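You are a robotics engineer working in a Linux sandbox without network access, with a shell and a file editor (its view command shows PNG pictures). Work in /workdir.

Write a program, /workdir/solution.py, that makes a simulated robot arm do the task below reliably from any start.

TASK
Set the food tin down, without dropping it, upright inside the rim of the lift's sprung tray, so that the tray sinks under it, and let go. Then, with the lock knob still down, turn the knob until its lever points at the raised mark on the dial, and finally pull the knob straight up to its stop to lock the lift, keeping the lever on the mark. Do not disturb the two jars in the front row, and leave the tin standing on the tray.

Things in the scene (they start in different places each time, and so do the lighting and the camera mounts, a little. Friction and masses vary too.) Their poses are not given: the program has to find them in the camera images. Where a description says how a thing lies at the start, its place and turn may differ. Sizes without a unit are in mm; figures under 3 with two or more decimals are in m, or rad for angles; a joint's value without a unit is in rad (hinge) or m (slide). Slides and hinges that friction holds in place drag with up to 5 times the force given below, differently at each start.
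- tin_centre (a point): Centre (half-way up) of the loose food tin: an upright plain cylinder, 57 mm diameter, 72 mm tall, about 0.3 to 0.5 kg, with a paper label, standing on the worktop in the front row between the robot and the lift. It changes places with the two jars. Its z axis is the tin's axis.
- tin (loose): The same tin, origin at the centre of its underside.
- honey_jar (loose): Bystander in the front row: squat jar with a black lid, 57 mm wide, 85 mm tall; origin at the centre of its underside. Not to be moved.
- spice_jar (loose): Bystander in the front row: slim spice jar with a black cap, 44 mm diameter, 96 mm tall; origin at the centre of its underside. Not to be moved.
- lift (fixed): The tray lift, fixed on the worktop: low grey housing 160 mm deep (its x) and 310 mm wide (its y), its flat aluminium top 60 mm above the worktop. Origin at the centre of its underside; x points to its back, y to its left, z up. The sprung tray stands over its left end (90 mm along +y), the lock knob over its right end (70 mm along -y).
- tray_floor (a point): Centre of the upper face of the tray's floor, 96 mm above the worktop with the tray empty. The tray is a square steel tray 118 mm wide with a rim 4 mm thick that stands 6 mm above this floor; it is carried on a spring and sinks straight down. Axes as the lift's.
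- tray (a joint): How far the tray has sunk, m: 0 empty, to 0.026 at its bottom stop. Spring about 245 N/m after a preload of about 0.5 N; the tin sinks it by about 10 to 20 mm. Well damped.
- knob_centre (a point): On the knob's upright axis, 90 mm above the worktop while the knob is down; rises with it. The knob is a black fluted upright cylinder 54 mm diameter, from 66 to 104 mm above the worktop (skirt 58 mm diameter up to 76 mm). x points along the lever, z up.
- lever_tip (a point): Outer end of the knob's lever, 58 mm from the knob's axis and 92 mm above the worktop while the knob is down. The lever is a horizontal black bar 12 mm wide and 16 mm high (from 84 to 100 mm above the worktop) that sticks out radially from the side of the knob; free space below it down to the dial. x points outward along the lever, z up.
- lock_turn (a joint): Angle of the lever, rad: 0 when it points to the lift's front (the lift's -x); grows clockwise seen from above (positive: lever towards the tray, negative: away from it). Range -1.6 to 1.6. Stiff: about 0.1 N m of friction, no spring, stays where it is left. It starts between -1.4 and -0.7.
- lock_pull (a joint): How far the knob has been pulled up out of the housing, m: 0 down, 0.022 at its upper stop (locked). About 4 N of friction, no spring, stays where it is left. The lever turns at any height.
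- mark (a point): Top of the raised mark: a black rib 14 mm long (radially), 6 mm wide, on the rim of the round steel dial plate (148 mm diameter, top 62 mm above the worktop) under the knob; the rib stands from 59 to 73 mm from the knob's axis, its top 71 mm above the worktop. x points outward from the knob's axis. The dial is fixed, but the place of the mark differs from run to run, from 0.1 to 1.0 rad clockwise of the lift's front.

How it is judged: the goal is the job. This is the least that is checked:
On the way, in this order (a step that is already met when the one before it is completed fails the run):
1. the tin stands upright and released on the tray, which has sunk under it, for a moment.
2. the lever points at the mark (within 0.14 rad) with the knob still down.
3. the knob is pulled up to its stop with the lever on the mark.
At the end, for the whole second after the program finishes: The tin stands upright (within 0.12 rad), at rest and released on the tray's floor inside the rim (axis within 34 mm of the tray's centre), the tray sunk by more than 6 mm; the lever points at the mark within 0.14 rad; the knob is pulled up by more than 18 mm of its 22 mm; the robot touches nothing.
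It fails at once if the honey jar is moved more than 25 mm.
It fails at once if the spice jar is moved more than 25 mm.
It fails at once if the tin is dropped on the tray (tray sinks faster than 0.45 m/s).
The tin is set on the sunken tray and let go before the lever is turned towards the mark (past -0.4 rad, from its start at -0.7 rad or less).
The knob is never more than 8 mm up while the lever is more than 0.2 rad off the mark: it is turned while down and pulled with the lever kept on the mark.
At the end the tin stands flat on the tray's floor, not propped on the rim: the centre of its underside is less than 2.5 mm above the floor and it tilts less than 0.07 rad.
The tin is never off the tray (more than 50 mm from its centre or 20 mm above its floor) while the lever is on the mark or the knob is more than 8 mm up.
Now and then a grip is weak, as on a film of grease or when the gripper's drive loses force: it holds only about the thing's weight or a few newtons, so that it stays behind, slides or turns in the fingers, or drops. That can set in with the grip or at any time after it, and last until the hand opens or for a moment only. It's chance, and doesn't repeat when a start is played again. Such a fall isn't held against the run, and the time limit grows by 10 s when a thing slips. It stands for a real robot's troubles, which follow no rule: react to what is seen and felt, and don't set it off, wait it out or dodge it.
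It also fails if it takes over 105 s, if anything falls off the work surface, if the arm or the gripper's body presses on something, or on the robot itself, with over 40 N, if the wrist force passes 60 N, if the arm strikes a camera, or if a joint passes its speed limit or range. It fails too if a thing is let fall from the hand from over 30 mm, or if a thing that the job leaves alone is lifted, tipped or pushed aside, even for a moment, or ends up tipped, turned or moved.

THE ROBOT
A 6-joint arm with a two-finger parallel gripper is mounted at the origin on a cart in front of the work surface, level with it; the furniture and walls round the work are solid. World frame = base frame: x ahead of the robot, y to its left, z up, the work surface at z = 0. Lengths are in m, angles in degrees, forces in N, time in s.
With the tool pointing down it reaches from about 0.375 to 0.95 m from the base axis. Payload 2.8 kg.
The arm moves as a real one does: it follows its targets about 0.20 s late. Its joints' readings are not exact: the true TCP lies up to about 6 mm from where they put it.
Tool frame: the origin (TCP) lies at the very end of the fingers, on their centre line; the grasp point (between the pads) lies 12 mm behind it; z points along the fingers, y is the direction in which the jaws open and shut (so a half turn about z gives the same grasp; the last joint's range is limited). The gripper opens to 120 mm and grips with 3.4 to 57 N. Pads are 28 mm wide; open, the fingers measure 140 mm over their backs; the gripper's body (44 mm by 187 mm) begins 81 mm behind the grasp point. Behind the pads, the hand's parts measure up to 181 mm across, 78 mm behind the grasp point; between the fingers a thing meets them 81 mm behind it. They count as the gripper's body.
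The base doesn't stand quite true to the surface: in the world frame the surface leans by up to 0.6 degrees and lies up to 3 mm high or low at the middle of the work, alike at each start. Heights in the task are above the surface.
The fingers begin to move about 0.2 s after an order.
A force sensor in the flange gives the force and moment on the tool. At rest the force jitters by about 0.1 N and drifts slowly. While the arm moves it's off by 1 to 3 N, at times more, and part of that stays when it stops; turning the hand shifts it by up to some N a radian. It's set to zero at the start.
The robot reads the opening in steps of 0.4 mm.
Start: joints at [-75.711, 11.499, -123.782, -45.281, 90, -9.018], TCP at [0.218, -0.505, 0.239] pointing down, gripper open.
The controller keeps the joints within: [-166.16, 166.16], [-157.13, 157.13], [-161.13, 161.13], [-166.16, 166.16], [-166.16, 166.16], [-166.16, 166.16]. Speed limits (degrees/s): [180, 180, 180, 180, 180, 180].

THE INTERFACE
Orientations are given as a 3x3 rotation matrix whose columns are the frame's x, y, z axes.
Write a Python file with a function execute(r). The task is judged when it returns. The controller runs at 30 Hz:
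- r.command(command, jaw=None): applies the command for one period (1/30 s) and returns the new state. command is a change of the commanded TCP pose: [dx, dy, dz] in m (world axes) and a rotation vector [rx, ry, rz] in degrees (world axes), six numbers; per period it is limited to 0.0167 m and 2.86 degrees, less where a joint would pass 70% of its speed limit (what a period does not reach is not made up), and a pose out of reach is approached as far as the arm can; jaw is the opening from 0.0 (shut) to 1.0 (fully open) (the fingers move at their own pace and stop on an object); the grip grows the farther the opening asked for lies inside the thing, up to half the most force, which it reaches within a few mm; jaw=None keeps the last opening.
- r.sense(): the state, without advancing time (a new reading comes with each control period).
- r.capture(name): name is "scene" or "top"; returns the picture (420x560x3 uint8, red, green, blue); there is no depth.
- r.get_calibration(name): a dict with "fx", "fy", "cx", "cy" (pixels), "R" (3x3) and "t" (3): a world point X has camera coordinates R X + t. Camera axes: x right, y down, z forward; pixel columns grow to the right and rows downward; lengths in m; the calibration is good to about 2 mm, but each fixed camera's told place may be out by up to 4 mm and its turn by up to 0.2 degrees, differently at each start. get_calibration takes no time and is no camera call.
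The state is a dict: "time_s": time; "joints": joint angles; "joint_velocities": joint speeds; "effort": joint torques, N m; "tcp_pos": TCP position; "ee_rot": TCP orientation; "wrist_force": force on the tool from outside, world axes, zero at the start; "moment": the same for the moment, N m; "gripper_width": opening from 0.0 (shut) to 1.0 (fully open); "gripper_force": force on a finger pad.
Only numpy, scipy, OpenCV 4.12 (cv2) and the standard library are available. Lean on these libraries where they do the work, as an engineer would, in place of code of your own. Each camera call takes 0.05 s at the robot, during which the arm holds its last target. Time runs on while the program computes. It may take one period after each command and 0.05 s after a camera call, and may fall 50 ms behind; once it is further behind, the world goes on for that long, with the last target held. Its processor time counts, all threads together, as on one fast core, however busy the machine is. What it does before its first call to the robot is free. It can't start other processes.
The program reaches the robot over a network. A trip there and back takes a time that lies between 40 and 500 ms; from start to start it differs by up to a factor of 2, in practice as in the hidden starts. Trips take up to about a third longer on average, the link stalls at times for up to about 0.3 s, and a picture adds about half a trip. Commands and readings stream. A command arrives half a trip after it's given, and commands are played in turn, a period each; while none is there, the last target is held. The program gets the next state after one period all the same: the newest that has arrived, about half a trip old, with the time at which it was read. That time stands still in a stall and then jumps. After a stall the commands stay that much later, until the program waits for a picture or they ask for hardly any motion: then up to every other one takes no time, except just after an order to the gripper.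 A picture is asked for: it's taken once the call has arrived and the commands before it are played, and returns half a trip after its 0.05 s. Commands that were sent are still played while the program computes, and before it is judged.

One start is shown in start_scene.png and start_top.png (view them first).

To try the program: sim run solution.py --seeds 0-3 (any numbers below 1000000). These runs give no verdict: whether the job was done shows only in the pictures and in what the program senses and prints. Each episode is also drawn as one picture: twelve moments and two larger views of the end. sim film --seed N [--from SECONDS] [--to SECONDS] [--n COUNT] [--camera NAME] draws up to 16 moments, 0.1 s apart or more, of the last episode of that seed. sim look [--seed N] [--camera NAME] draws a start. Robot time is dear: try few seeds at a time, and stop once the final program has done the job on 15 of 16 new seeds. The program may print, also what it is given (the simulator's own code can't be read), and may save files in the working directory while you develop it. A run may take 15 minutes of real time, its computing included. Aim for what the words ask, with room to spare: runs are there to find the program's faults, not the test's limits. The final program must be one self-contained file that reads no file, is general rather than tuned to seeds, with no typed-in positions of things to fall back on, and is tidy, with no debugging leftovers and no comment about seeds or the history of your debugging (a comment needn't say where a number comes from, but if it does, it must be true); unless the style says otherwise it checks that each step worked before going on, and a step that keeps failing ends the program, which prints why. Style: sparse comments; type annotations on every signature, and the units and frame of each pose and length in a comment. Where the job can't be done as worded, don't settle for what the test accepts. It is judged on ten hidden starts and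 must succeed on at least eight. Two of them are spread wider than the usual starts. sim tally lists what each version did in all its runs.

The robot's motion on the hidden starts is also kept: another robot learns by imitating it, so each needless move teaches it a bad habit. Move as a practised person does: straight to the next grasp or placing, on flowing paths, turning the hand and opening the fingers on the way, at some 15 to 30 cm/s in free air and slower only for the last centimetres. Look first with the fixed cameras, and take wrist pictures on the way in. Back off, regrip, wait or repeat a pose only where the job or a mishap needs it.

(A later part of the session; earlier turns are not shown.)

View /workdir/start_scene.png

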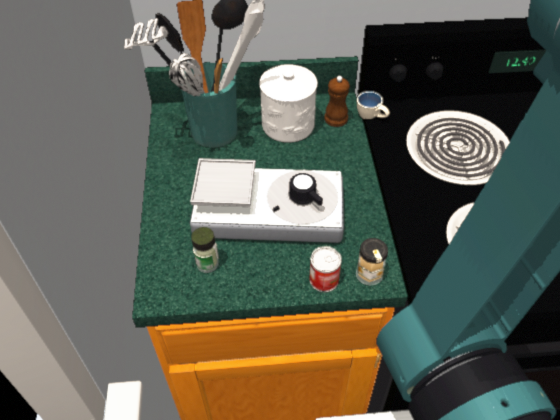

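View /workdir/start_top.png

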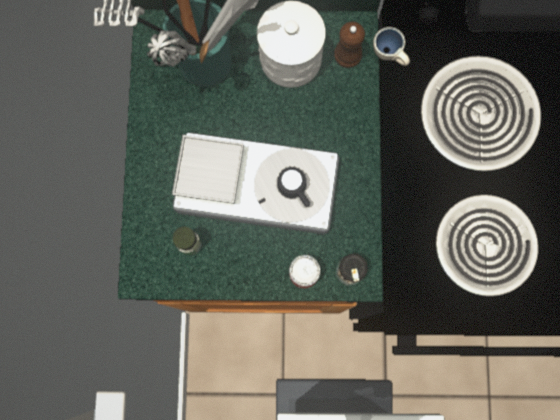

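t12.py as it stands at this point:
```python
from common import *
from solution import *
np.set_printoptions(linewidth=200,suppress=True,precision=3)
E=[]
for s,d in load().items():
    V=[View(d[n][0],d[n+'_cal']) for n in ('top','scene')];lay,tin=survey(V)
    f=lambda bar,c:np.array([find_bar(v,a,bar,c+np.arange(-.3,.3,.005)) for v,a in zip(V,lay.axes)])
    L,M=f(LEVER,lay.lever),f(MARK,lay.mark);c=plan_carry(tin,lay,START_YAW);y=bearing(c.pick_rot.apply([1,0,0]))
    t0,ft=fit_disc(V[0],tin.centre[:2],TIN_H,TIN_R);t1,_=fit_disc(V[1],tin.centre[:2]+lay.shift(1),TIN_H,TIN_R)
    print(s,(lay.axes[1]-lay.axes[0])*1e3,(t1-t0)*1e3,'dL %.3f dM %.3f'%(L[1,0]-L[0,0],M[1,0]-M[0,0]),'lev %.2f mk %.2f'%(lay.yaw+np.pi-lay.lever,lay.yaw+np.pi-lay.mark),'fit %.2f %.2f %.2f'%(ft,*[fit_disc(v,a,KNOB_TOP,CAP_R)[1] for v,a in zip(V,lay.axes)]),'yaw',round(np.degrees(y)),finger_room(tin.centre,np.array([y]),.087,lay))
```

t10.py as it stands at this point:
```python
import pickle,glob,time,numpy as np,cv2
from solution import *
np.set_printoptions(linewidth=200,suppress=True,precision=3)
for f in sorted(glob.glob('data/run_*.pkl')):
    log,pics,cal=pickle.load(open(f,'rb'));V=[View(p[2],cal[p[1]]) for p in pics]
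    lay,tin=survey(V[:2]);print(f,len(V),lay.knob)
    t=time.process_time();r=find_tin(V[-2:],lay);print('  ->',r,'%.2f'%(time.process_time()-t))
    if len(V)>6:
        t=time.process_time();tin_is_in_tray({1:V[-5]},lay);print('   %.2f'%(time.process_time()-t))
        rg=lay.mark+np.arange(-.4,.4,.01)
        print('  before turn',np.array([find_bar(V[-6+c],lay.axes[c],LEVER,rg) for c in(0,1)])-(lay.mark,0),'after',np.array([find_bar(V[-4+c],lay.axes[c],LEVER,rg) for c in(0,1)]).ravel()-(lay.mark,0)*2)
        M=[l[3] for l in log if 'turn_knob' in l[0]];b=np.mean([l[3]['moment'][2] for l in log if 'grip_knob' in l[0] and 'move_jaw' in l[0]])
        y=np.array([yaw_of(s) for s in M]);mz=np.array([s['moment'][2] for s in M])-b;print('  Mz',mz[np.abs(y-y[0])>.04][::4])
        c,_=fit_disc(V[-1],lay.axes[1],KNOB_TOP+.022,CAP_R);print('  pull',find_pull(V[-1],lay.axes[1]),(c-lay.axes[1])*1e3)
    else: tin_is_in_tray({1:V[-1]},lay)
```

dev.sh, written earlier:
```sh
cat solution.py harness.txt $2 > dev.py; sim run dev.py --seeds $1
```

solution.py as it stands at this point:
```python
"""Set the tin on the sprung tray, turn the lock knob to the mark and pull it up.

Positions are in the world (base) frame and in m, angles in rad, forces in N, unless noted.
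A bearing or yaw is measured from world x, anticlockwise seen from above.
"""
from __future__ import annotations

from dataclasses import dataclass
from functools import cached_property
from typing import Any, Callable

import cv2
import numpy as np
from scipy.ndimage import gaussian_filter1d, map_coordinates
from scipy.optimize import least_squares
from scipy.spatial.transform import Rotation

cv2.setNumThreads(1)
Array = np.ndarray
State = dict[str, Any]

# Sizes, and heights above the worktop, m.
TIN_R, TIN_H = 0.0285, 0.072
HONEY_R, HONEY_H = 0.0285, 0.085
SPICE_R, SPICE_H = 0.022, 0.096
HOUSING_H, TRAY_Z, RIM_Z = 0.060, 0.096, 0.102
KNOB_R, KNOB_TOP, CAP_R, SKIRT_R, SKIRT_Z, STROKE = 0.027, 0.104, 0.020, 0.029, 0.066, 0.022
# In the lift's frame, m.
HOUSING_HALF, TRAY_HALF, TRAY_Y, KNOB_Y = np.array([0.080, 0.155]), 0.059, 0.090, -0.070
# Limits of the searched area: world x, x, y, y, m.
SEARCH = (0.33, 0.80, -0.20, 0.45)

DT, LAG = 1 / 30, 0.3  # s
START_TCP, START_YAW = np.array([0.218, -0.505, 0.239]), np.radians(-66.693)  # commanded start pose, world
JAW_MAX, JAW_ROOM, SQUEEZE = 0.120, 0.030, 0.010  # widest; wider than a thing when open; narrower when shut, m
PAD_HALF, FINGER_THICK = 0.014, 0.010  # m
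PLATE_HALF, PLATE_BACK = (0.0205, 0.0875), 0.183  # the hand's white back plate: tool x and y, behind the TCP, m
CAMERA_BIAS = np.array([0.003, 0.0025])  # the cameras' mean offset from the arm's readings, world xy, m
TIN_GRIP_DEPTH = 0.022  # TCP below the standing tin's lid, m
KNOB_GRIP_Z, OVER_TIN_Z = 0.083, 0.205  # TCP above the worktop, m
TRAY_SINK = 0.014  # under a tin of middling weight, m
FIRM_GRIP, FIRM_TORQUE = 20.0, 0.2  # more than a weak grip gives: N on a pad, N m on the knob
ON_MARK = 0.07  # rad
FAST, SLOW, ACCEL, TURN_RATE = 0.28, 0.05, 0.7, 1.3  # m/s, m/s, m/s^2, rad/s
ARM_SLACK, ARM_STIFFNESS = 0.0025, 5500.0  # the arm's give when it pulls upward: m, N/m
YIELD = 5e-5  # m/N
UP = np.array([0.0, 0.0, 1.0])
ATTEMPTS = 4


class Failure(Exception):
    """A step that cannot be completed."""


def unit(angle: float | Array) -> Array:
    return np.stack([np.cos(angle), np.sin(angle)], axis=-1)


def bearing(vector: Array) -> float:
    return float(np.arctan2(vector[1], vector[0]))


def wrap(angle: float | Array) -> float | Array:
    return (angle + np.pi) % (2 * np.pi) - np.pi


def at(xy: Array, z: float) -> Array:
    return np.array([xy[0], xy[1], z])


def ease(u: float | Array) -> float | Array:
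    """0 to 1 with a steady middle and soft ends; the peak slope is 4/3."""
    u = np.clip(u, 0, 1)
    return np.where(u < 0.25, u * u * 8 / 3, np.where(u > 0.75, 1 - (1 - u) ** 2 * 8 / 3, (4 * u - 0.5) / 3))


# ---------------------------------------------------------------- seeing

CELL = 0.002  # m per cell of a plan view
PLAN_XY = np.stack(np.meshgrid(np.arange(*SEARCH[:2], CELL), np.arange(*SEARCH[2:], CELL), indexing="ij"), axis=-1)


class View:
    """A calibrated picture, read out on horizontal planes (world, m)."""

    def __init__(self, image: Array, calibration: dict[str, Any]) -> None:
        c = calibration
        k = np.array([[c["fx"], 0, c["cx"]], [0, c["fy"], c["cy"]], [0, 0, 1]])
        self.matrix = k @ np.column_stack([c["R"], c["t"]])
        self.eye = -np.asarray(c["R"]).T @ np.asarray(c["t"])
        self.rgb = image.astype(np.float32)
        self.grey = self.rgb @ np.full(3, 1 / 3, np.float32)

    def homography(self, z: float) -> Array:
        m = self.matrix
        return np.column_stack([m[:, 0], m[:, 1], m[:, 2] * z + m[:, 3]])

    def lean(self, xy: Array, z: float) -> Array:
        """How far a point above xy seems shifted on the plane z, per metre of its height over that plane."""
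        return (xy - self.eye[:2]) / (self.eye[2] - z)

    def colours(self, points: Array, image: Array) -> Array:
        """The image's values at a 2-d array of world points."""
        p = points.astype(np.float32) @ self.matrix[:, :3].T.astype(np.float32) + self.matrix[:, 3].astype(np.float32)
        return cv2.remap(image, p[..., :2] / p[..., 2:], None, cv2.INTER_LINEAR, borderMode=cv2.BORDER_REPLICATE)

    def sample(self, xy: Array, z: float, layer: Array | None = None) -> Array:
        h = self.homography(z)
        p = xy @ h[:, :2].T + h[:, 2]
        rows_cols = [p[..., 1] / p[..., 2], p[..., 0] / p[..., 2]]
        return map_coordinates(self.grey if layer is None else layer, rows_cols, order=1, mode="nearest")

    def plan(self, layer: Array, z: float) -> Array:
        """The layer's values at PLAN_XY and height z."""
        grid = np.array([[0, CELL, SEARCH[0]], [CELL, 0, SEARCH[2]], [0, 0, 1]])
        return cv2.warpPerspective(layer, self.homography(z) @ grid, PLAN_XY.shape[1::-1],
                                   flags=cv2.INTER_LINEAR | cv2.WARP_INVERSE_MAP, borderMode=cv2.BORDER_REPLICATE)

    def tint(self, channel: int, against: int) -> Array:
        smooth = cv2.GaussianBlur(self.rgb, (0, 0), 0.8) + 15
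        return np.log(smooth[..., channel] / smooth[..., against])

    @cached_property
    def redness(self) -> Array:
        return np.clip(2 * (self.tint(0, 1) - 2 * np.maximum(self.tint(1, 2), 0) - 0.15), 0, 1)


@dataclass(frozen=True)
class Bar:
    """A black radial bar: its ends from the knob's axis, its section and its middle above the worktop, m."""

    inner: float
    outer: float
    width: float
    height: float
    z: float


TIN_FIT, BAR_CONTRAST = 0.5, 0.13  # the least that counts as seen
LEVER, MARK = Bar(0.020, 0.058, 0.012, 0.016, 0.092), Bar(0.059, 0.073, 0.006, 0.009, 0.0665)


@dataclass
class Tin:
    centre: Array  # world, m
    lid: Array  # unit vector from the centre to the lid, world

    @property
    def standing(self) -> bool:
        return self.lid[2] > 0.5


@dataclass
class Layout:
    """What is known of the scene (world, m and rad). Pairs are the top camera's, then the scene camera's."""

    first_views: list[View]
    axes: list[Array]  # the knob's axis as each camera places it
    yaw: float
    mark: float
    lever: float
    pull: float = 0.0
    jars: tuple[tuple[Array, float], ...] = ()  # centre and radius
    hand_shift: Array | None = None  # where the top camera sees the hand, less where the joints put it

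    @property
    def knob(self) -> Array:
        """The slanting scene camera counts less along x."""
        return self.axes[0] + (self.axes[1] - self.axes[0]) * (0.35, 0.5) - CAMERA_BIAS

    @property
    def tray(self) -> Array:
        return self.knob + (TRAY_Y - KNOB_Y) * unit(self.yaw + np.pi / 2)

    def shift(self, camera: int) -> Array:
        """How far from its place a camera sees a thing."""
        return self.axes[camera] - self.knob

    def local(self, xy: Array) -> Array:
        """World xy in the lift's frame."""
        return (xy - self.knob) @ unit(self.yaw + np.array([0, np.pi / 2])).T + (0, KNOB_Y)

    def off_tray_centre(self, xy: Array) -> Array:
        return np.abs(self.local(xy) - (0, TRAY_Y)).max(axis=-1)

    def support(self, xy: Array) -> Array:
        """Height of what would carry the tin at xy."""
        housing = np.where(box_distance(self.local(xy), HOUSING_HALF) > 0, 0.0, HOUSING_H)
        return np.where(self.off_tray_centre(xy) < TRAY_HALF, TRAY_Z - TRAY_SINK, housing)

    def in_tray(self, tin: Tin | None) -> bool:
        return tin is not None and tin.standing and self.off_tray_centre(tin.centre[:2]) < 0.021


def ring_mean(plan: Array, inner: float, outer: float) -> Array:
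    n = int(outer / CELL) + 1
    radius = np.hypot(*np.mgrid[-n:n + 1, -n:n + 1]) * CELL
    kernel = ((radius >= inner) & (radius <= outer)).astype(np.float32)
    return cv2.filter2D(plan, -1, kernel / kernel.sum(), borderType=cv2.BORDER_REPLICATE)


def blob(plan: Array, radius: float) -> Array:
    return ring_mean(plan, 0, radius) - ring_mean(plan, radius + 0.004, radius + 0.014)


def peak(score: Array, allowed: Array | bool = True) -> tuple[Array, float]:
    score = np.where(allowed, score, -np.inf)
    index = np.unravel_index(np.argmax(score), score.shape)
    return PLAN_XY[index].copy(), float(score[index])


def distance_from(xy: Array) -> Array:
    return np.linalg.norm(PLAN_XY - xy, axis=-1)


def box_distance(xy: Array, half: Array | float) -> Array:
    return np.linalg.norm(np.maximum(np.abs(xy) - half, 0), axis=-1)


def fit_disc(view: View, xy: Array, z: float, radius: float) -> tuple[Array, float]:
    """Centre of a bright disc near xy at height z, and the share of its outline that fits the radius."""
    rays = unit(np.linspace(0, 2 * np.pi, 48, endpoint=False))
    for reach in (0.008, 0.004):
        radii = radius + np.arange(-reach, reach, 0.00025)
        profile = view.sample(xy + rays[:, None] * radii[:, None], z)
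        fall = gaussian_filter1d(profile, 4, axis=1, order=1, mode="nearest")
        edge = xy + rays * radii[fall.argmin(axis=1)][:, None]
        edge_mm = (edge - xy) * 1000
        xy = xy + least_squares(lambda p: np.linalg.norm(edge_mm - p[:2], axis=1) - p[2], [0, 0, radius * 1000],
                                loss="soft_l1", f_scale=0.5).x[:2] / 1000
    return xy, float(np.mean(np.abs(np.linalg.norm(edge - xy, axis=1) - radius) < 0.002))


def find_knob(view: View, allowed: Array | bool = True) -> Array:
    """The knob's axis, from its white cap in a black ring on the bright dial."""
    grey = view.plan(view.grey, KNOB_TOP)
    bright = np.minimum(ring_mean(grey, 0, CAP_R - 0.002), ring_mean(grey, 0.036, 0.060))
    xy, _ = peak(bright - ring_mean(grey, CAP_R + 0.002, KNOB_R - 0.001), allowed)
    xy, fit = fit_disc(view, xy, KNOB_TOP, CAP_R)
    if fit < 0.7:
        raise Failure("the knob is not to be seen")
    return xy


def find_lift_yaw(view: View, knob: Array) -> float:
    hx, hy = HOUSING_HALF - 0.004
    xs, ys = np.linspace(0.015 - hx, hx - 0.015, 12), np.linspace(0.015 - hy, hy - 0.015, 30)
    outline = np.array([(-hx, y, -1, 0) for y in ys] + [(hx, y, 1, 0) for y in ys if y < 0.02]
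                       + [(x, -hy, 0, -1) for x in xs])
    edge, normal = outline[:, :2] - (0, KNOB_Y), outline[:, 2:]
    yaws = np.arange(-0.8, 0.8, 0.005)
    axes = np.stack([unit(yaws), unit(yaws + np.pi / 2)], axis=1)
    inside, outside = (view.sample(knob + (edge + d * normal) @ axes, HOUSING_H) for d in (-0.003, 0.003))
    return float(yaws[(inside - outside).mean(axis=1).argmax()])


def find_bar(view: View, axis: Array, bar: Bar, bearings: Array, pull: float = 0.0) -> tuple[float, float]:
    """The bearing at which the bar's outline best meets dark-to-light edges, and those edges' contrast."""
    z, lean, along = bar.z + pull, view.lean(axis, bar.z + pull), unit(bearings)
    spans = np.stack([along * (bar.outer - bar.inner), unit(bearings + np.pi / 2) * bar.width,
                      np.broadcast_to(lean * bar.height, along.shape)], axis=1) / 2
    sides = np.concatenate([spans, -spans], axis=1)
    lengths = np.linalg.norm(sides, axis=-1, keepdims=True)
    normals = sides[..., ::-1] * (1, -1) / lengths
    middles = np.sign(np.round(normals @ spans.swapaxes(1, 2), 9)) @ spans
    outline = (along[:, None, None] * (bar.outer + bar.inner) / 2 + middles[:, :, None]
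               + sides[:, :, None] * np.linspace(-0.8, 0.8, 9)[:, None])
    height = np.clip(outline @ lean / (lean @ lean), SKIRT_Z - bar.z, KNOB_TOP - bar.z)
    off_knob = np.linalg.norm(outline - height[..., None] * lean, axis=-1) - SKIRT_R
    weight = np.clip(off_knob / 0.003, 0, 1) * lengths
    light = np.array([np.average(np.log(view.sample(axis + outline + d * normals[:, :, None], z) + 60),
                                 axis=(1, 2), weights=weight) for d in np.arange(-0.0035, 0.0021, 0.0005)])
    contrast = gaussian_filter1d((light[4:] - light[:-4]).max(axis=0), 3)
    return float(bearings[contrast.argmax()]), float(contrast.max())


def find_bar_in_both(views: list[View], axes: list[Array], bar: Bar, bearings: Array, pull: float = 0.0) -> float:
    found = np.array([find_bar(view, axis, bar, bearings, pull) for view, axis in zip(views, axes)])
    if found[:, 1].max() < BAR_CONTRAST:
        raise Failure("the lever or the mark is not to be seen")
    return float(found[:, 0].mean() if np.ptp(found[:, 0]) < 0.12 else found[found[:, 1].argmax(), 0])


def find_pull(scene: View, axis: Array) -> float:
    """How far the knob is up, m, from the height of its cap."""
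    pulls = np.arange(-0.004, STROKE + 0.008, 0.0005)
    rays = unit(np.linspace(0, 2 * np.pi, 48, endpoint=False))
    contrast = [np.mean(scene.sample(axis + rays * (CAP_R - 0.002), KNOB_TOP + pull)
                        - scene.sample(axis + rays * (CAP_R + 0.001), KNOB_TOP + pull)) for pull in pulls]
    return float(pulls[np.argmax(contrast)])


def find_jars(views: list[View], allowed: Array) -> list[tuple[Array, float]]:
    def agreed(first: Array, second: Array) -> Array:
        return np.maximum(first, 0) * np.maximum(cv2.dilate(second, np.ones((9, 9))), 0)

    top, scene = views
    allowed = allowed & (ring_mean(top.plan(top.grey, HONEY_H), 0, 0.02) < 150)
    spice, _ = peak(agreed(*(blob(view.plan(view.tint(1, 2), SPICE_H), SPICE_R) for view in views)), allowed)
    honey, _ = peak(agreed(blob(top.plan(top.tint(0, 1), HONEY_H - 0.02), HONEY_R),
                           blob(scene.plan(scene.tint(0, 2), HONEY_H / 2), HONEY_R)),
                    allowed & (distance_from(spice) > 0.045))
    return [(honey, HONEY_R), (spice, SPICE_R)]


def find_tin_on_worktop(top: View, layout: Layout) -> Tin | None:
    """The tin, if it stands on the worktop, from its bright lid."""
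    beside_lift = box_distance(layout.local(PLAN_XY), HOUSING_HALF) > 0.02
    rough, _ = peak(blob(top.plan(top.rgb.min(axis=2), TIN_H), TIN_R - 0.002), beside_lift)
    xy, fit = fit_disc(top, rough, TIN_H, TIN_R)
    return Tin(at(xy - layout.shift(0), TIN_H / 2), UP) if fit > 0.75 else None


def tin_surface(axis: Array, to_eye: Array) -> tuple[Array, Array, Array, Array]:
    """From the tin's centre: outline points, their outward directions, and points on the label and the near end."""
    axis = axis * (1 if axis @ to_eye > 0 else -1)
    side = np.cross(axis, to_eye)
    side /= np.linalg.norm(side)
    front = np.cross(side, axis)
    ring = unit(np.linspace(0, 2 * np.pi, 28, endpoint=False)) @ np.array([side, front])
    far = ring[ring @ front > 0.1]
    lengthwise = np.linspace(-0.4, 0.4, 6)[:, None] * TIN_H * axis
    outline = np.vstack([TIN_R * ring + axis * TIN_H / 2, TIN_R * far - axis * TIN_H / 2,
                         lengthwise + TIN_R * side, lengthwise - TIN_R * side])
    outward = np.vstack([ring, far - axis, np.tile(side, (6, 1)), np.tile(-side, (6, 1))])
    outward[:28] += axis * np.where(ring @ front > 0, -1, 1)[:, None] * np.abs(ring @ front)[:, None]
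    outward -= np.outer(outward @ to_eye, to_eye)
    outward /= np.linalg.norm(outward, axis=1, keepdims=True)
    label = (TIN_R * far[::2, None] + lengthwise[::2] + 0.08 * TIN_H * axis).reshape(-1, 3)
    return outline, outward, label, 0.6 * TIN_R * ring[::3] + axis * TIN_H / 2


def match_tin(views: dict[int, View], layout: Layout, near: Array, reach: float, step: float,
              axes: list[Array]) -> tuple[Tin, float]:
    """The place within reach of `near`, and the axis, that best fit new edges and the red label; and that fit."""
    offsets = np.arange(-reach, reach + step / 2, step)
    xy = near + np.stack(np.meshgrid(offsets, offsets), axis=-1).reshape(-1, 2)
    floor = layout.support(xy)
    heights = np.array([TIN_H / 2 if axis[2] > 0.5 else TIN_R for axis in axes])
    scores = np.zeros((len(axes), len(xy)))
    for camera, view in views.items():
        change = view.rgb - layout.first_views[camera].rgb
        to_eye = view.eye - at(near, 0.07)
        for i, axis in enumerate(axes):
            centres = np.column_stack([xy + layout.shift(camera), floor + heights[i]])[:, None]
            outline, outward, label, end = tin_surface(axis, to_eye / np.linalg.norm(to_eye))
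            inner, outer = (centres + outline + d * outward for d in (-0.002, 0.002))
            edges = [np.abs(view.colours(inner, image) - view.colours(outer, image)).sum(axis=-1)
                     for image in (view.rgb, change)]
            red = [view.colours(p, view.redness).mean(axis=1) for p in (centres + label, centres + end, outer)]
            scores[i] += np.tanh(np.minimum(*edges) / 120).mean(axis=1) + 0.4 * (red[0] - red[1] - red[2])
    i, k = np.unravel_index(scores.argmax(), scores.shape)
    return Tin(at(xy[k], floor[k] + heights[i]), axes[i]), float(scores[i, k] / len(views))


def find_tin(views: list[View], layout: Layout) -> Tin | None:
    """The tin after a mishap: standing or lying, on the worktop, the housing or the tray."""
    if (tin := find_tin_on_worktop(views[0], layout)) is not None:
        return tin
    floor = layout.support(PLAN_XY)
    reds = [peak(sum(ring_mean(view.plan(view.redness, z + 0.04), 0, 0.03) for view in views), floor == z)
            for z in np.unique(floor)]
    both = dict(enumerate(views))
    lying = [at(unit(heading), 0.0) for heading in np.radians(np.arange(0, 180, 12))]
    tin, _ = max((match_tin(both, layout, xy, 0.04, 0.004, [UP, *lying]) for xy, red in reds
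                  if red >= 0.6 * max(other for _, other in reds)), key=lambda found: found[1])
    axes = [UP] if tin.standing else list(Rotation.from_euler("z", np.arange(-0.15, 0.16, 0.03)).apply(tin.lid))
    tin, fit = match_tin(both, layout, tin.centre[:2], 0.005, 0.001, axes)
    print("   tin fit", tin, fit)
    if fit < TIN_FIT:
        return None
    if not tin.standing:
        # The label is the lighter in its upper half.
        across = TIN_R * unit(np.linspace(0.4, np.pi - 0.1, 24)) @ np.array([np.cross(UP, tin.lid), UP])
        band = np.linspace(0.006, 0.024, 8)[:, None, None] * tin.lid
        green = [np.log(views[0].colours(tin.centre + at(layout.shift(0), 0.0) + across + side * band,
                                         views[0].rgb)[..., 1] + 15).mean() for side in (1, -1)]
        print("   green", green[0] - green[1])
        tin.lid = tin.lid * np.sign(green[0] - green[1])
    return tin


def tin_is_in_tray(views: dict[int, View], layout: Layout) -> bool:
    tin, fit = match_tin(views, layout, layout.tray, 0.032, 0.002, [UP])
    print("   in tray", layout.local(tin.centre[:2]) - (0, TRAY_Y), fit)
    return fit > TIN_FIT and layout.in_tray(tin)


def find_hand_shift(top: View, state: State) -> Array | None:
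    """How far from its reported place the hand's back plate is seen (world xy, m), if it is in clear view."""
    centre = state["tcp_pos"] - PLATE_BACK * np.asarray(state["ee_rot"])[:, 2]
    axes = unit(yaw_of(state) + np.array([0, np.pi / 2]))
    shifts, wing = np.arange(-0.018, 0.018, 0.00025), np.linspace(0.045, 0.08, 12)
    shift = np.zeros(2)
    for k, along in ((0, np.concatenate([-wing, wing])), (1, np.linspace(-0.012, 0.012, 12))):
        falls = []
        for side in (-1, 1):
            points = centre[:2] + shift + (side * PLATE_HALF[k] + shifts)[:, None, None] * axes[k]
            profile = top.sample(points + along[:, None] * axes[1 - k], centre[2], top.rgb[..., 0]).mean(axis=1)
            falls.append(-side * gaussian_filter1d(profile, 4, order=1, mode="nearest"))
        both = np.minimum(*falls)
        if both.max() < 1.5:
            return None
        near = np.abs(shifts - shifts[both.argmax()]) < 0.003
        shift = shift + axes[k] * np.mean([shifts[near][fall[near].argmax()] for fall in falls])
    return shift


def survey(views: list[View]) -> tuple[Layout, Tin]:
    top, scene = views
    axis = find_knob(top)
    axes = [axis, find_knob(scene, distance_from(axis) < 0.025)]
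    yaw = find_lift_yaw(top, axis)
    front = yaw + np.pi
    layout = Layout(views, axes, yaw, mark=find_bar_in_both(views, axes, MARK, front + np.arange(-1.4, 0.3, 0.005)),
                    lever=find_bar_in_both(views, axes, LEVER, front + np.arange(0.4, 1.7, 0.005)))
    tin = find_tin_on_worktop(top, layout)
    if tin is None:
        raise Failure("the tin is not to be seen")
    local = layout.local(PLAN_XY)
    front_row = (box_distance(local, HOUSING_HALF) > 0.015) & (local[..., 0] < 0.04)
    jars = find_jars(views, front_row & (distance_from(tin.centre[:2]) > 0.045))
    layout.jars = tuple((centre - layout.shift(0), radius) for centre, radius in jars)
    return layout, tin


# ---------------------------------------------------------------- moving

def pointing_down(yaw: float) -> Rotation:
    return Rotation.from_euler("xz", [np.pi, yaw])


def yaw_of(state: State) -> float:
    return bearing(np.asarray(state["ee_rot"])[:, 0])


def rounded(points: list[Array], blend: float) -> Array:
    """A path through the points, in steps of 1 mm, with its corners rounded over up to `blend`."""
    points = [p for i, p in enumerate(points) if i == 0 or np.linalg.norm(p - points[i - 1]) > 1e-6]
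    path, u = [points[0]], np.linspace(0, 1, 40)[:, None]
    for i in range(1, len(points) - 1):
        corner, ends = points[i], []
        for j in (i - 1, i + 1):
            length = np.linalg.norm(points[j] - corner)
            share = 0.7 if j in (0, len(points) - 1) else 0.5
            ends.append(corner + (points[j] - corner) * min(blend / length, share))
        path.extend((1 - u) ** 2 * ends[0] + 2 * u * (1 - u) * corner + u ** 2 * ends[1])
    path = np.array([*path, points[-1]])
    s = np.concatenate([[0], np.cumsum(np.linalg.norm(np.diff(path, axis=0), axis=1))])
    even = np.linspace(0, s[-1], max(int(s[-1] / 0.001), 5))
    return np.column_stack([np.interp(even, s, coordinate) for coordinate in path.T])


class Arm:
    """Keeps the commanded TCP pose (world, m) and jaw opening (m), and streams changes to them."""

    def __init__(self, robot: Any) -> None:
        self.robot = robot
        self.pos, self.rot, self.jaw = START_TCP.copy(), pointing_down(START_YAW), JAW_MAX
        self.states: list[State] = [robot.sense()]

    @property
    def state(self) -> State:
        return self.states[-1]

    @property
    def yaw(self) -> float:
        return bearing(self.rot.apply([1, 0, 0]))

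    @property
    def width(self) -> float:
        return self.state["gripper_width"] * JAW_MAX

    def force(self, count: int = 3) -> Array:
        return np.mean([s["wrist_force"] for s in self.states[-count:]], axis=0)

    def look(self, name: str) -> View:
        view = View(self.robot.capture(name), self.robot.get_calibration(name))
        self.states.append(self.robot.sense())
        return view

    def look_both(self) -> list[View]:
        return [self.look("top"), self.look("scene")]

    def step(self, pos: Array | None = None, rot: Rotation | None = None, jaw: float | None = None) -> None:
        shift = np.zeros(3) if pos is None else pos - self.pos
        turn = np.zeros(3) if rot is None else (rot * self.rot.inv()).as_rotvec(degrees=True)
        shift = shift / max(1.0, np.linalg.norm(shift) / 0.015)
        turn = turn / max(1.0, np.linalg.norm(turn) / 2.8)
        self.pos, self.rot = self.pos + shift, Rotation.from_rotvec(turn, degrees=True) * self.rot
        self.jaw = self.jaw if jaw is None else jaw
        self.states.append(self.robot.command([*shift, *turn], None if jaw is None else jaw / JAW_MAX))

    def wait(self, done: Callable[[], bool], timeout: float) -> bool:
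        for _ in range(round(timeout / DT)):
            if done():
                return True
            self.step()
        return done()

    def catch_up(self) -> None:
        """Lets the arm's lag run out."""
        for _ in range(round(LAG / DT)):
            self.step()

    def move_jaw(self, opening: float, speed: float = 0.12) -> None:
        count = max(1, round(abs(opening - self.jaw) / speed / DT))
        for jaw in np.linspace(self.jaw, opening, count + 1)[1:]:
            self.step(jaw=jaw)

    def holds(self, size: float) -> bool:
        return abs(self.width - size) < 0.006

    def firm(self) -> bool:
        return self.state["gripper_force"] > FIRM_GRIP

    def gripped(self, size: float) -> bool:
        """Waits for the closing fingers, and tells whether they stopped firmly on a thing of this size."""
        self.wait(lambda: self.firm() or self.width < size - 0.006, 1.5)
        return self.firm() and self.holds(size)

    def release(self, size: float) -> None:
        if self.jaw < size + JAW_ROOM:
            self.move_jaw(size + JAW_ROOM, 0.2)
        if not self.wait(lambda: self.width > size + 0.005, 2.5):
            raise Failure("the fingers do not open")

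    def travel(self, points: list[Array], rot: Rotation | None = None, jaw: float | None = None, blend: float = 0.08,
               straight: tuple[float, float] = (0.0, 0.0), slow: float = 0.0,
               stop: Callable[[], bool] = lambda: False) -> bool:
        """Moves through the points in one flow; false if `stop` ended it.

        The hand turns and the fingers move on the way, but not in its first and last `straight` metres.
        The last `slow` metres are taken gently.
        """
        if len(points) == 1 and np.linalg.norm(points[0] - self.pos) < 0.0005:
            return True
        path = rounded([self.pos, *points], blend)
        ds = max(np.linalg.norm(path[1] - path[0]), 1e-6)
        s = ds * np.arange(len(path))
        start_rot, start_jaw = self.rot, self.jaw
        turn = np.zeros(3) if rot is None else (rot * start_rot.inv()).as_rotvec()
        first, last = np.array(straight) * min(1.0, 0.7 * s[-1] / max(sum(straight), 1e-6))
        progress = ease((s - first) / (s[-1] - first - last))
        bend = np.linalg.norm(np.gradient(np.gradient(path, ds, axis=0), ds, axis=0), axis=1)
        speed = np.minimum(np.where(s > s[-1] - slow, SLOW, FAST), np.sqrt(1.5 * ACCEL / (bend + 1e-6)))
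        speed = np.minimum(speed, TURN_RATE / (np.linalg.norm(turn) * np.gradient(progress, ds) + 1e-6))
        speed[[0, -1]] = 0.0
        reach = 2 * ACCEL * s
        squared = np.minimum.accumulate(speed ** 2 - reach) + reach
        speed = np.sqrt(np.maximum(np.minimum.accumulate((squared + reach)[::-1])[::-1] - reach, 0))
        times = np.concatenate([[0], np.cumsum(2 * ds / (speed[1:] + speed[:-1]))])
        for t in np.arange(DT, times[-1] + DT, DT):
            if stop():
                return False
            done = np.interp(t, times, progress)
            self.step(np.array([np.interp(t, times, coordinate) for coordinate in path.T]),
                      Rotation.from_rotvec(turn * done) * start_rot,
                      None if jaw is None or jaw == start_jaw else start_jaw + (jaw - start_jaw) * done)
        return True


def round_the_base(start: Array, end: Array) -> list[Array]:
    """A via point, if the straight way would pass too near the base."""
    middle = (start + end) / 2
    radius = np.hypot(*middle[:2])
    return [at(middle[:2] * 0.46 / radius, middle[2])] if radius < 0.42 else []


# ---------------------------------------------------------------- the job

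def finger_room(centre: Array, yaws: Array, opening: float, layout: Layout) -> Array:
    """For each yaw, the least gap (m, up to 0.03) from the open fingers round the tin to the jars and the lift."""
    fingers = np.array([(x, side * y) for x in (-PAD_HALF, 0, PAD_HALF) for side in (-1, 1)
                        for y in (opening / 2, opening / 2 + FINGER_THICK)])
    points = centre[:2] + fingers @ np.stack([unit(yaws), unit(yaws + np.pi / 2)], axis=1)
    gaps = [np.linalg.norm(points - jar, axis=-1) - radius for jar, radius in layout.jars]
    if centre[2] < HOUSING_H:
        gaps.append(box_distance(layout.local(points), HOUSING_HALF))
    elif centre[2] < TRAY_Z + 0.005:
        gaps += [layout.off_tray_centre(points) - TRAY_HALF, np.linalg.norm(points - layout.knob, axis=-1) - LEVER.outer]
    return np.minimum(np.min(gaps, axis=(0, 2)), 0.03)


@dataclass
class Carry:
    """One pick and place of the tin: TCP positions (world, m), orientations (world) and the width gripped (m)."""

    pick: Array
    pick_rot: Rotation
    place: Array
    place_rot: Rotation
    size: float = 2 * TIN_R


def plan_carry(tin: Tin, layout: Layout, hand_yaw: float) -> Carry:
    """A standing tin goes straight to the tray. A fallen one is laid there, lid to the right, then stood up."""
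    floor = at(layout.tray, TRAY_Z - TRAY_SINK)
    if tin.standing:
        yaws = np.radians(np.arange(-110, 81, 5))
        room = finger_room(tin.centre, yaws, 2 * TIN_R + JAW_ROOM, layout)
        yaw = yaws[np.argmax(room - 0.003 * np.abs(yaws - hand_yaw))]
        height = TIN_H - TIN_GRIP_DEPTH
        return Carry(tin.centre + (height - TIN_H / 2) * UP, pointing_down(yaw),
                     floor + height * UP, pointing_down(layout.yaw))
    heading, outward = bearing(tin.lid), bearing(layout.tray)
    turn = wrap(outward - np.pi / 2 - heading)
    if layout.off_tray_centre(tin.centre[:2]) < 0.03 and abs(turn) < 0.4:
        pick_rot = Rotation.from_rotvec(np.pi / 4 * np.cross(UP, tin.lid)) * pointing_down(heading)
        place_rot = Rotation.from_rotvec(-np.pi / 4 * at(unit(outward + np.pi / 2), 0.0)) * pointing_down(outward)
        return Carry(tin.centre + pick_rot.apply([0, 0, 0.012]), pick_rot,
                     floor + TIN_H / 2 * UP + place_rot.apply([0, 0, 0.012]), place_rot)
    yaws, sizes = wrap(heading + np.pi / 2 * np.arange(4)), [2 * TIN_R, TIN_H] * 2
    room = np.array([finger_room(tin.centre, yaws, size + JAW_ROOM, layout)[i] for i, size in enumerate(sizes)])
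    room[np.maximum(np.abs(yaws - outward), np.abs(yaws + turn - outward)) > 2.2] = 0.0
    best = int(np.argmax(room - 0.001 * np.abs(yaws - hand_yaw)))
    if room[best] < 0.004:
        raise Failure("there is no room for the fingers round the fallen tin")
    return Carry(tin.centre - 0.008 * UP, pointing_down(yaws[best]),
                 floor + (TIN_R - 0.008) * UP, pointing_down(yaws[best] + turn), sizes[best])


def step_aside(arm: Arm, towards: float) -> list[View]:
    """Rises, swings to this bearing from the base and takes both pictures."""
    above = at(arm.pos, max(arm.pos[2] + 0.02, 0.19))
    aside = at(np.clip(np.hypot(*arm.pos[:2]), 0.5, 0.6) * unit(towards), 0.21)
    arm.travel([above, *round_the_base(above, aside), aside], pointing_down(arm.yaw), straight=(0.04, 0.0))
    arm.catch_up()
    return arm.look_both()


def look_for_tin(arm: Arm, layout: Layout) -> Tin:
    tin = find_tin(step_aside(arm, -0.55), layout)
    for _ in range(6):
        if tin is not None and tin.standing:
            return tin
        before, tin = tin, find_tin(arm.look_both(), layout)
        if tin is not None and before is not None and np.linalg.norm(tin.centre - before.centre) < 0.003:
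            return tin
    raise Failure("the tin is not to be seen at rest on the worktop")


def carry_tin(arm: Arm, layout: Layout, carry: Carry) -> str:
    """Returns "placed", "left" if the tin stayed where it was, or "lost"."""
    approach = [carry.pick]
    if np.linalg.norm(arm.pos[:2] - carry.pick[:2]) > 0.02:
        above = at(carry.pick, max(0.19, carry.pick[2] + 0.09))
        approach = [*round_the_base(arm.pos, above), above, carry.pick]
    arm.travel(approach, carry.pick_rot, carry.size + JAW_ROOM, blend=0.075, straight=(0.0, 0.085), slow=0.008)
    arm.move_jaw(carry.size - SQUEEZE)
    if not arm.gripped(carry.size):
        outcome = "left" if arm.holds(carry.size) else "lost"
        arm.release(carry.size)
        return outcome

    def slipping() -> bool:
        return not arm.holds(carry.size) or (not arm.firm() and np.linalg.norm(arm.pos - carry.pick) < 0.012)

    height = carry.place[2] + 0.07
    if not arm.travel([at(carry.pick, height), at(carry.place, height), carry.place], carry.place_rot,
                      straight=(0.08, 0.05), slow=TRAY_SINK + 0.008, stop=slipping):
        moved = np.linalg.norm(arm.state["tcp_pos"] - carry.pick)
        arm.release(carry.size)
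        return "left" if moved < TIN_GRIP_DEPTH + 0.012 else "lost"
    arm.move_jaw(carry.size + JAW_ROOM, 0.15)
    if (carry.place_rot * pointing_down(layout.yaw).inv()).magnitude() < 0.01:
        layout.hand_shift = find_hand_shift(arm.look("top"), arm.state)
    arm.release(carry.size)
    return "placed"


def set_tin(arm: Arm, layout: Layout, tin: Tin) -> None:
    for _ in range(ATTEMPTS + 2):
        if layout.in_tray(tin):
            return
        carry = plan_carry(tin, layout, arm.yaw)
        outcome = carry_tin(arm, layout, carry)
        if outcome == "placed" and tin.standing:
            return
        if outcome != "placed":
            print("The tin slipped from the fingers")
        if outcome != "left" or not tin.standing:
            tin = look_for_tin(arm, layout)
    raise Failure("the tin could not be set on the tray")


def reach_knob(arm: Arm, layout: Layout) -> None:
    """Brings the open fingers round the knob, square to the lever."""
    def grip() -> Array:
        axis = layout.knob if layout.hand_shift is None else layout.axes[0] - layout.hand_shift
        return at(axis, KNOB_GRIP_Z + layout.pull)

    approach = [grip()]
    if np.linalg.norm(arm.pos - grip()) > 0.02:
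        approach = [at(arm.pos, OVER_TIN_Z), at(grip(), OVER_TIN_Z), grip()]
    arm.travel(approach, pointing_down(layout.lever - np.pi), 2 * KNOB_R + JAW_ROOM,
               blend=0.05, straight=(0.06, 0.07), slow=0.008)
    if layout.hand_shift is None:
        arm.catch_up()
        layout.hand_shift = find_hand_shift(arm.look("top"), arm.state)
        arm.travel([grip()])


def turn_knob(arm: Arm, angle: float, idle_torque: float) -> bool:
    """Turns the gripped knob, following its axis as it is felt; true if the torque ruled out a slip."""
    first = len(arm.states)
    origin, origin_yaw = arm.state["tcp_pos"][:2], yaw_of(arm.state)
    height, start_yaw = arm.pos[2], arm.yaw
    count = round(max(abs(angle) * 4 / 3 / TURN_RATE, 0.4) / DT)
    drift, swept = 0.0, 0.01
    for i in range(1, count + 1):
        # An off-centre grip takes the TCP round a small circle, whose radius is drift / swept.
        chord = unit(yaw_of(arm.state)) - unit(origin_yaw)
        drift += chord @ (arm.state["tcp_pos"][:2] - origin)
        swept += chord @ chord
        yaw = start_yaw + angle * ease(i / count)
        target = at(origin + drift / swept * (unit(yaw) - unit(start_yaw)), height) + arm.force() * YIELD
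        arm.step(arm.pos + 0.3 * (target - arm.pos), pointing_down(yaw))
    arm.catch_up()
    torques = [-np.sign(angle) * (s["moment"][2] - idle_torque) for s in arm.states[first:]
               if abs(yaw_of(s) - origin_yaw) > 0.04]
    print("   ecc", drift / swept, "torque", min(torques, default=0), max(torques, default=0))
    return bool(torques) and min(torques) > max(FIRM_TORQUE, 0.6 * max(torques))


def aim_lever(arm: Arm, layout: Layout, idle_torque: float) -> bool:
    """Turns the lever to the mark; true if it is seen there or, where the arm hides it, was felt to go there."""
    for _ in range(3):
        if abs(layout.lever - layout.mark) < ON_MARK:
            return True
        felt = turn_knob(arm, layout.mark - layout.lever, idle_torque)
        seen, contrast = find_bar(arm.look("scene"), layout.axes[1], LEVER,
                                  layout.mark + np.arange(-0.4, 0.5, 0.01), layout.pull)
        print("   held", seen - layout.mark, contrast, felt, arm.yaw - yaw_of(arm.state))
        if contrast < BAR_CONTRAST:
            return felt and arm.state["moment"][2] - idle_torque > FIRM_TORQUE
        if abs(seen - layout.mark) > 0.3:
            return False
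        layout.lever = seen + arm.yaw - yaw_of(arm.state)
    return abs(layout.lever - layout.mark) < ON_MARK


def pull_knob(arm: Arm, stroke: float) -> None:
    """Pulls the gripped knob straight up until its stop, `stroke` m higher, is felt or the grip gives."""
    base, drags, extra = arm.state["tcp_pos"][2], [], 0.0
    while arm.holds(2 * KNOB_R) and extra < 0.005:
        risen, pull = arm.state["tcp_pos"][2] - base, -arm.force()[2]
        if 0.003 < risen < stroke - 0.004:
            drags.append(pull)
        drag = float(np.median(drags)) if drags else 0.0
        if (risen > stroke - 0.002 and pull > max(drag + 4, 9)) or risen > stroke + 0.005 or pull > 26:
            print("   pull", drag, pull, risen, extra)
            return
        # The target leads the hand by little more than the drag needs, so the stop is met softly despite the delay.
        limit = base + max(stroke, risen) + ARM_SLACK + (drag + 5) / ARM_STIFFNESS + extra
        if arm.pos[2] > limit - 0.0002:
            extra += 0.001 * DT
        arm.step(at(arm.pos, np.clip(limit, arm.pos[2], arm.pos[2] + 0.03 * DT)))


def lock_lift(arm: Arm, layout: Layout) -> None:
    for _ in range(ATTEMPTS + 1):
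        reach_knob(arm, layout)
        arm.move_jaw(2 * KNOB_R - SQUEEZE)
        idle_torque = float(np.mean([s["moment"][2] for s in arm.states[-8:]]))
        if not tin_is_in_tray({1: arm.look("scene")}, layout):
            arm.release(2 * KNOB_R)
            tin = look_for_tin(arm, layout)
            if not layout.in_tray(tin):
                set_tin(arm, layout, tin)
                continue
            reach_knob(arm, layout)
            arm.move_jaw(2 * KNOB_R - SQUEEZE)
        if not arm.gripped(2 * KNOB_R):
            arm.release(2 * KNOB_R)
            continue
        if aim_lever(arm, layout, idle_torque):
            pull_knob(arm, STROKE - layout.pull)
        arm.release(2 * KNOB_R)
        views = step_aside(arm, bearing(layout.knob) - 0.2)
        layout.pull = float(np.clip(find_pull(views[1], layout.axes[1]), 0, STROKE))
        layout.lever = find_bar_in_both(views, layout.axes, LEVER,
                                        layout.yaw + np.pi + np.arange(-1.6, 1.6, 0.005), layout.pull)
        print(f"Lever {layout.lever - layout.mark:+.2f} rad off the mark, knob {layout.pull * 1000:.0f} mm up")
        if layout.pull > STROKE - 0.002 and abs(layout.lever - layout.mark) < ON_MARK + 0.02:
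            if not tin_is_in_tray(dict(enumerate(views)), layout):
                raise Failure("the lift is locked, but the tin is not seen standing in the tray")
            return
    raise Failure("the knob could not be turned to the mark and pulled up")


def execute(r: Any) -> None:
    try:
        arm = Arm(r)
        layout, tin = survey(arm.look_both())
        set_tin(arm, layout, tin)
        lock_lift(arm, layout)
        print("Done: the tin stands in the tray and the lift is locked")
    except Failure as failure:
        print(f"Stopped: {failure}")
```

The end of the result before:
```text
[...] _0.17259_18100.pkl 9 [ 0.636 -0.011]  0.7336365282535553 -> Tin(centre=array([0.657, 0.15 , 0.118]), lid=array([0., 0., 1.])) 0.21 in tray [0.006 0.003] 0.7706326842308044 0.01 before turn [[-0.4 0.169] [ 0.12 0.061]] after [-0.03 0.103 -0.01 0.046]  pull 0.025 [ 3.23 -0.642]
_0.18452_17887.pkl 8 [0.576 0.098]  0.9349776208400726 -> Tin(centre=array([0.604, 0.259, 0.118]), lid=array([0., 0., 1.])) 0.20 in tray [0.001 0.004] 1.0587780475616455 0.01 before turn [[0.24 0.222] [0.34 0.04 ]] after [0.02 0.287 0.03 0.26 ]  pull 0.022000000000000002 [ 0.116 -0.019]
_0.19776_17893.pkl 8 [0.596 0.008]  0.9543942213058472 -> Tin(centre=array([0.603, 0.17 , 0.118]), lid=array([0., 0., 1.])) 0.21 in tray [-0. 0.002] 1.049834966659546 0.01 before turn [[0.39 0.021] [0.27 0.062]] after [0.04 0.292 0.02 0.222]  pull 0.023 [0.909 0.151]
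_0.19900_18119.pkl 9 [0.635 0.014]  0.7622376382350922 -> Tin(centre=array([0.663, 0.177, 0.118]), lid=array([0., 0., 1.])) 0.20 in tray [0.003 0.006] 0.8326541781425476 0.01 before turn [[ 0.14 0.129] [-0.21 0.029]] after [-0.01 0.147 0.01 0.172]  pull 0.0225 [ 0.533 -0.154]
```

```bash
cd /workdir; cat > t13.py <<'E'
import pickle,glob,time,numpy as np,cv2
from solution import *
np.set_printoptions(linewidth=200,suppress=True,precision=1)
log,pics,cal=pickle.load(open('data/run_0.17259_18100.pkl','rb'));V=[View(p[2],cal[p[1]]) for p in pics]
lay,tin=survey(V[:2]);v=V[1];xy=lay.axes[1]
for i in range(6):
    n,f=fit_disc(v,xy,KNOB_TOP,CAP_R);print((n-lay.axes[1])*1e3,f);xy=n
r=np.arange(.012,.030,.001)
for a in (0,np.pi): print(v.sample(lay.axes[1]+unit(a)*r[:,None],KNOB_TOP))
for a in (0,np.pi): print(V[-1].sample(lay.axes[1]+unit(a)*r[:,None],KNOB_TOP+.022))
E
python3 t13.py
```

```text
[ 3.1 -0.7] 1.0
[ 3.1 -0.7] 1.0
[ 3.1 -0.7] 1.0
[ 3.1 -0.7] 1.0
[ 3.1 -0.7] 1.0
[ 3.1 -0.7] 1.0
[254.3 254.3 254.2 254.1 253.8 253.5 253.1 247.3 239.1 230.8 204.4 172.2 140.  134.5 136.3 139.  161.5 187.2]
[252.2 251.  240.1 217.5 193.7 161.5 125.7  90.8  78.   71.   64.3  63.7  63.1  62.4  61.1  59.9  58.7  57.8]
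[253.5 253.4 253.3 253.1 253.  252.8 252.4 252.1 240.5 225.1 209.4 176.4 139.4 102.4  89.   79.8  71.1  71.3]
[252.7 249.5 242.8 236.  205.4 160.9 116.4  96.2  82.1  68.2  66.2  64.6  63.2  62.2  61.2  60.4  60.   59.5]
```

```bash
cd /workdir; python3 - <<'E'
s=open('solution.py').read()
s=s.replace("for reach in (0.008, 0.004):","for reach in (0.010, 0.008, 0.005, 0.005):")
open('solution.py','w').write(s)
E
python3 t12.py | cut -c1-110; python3 t10.py | grep pull | tr '\n' ' '; sh dev.sh 23,24,25,26 | grep -v -e drawn
```

```text
0 [-8.016 -0.839] [-9.016 -0.955] dL 0.000 dM 0.000 lev -0.77 mk 0.65 fit 1.00 1.00 1.00 yaw -65 [0.03]
1 [ 2.098 -3.079] [ 2.158 -2.961] dL 0.000 dM 0.010 lev -1.06 mk 0.63 fit 1.00 1.00 1.00 yaw -65 [0.03]
2 [-7.74   4.845] [-7.475  5.548] dL -0.010 dM 0.000 lev -1.04 mk 0.94 fit 0.96 1.00 1.00 yaw -50 [0.03]
3 [1.761 3.322] [0.183 3.658] dL 0.020 dM 0.010 lev -0.70 mk 0.85 fit 1.00 1.00 1.00 yaw -15 [0.03]
4 [2.871 0.873] [ 1.637 -0.166] dL 0.010 dM 0.015 lev -0.93 mk 0.83 fit 1.00 1.00 1.00 yaw -50 [0.02]
5 [2.655 1.579] [2.401 1.125] dL 0.020 dM 0.005 lev -1.21 mk 0.95 fit 0.98 1.00 1.00 yaw -60 [0.03]
6 [2.935 2.282] [1.873 2.877] dL 0.005 dM 0.000 lev -1.31 mk 0.70 fit 0.96 1.00 1.00 yaw -85 [0.03]
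7 [-7.142  0.199] [-7.371  0.017] dL 0.000 dM 0.010 lev -1.24 mk 0.86 fit 1.00 1.00 1.00 yaw -15 [0.03]
8 [6.995 0.66 ] [5.62  0.802] dL 0.020 dM 0.005 lev -1.04 mk 0.79 fit 1.00 1.00 1.00 yaw -50 [0.03]
9 [-6.544  1.707] [-8.937  2.27 ] dL -0.005 dM -0.005 lev -0.85 mk 0.17 fit 1.00 1.00 1.00 yaw -65 [0.03]
10 [ 1.969 -0.127] [-0.558  0.833] dL 0.000 dM 0.000 lev -0.80 mk 0.24 fit 0.94 1.00 1.00 yaw -35 [0.03]
11 [0.365 1.133] [-2.228  1.095] dL 0.010 dM 0.000 lev -1.17 mk 0.92 fit 1.00 1.00 1.00 yaw -65 [0.03]
12 [-0.001 -3.374] [-5.109 -2.891] dL 0.000 dM 0.000 lev -0.98 mk 0.40 fit 0.94 1.00 1.00 yaw 0 [0.026]
13 [-2.538 -0.289] [-3.429  0.34 ] dL -0.005 dM 0.010 lev -0.91 mk 0.92 fit 1.00 1.00 1.00 yaw -65 [0.03]
14 [ 2.195 -1.243] [ 0.034 -0.704] dL 0.000 dM 0.000 lev -0.77 mk 0.37 fit 0.92 1.00 1.00 yaw -30 [0.03]
15 [-2.558 -4.389] [-2.625 -3.906] dL -0.010 dM 0.000 lev -0.75 mk 0.68 fit 0.92 1.00 1.00 yaw -40 [0.03]
16 [0.793 5.754] [0.861 5.981] dL -0.005 dM 0.000 lev -1.19 mk 0.23 fit 0.98 1.00 1.00 yaw -60 [0.03]
17 [5.003 2.03 ] [2.421 1.704] dL 0.010 dM 0.005 lev -1.00 mk 0.44 fit 1.00 1.00 1.00 yaw -65 [0.03]
18 [-2.481 -5.385] [-2.967 -4.979] dL -0.010 dM 0.000 lev -0.95 mk 0.47 fit 1.00 1.00 1.00 yaw -65 [0.03]
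19 [-6.927 -3.883] [-8.265 -3.393] dL 0.010 dM 0.010 lev -1.33 mk 0.51 fit 1.00 1.00 1.00 yaw -35 [0.03]
20 [1.607 0.625] [0.179 1.175] dL 0.000 dM 0.000 lev -1.17 mk 0.67 fit 0.98 1.00 1.00 yaw -65 [0.03]
21 [ 0.88  -2.542] [ 0.643 -2.754] dL 0.000 dM 0.000 lev -0.75 mk 0.88 fit 1.00 1.00 1.00 yaw -65 [0.03]
22 [-8.224  3.326] [-7.415  3.075] dL 0.020 dM 0.005 lev -1.23 mk 0.86 fit 1.00 1.00 1.00 yaw -65 [0.03]
23 [-2.128  2.779] [-4.816  2.425] dL 0.000 dM 0.000 lev -0.85 mk 0.15 fit 1.00 1.00 1.00 yaw -65 [0.03]
  pull 0.021500000000000002 [-0.043  0.209]   pull 0.022000000000000002 [0.214 0.168]   pull 0.022000000000000002 [-0.138  0.202]   pull 0.0225 [0.19 0.22]   pull 0.022000000000000002 [0.106 0.255]   pull 0.022000000000000002 [0.158 0.081]   pull 0.022000000000000002 [ 0.127 -0.06 ]   pull 0.022000000000000002 [0.005 0.376]   pull 0.0225 [ 0.543 -0.155] seed 23: ran (24.28 s, 0.35 s of it while the program computed)
  peaks (forces smoothed over 0.04 s; joint_speed as a share of its limit): {'wrist_N': 35.35, 'joint_speed': 0.51}
  printed:
       in tray [0.00199098 0.00018971] 0.8038008213043213
       ecc -0.0004627641369133418 torque 0.11810725025153077 0.18568427145024508
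       held 4.440892098500626e-16 0.09856090151732574 False -0.0036655860065442636
    Lever +0.01 rad off the mark, knob 0 mm up
       in tray [0.00199098 0.00018971] 0.8069254755973816
       pull 13.041082766409819 19.17417991410154 0.022150269281242987 0.0005333333333333335
    Lever +0.00 rad off the mark, knob 22 mm up
       in tray [ 0.0021807  -0.00180127] 0.7375971674919128
    Done: the tin stands in the tray and the lift is locked
    /workdir/data/run_0.17259_18629.pkl
seed 24: ran (22.27 s, 0.3 s of it while the program computed)
  peaks (forces smoothed over 0.04 s; joint_speed as a share of its limit): {'wrist_N': 31.67, 'joint_speed': 0.49}
  printed:
    The tin slipped from the fingers
       in tray [-0.00458618  0.00331164] 1.0482455492019653
       ecc 0.0012054586075322428 torque 0.31301091774208 0.4056430840688291
       held 0.03000000000000025 0.27895819989871373 True -0.0074770250104564395
       pull 10.7162093363958 17.008507951640624 0.02224532923253303 0.0005000000000000001
    Lever +0.02 rad off the mark, knob 22 mm up
       in tray [-0.00458618  0.00331164] 0.9332340061664581
    Done: the tin stands in the tray and the lift is locked
    /workdir/data/run_0.16947_18631.pkl
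seed 25: ran (18.87 s, 0.29 s of it while the program computed)
  peaks (forces smoothed over 0.04 s; joint_speed as a share of its limit): {'wrist_N': 29.46, 'joint_speed': 0.49}
  printed:
       in tray [-0.00190801 -0.00208794] 0.9173907041549683
       ecc 0.0007931764352381754 torque 0.23733301263990683 0.2918720497305286
       held 4.440892098500626e-16 0.17679693066936342 True -0.0027454865056871225
       pull 12.685559704050624 16.718226716191168 0.022174200417338294 0.0014333333333333338
    Lever -0.00 rad off the mark, knob 22 mm up
       in tray [-0.00390598 -0.00217791] 0.7435348927974701
    Done: the tin stands in the tray and the lift is locked
    /workdir/data/run_0.18380_18628.pkl
seed 26: ran (18.4 s, 0.29 s of it while the program computed)
  peaks (forces smoothed over 0.04 s; joint_speed as a share of its limit): {'wrist_N': 32.12, 'joint_speed': 0.51}
  printed:
       in tray [0.00253118 0.00579596] 1.1212817430496216
       ecc 0.00047730321810809576 torque 0.42262128335809024 0.4950459543987533
       held 0.050000000000000266 0.2836721050464302 True -0.008383721773786657
       pull 14.052061176477435 19.19335714487997 0.02224797183018093 0.0005000000000000001
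    Lever +0.04 rad off the mark, knob 22 mm up
       in tray [0.00253118 0.00579596] 0.927212655544281
    Done: the tin stands in the tray and the lift is locked
    /workdir/data/run_0.12524_18628.pkl
4 run
```

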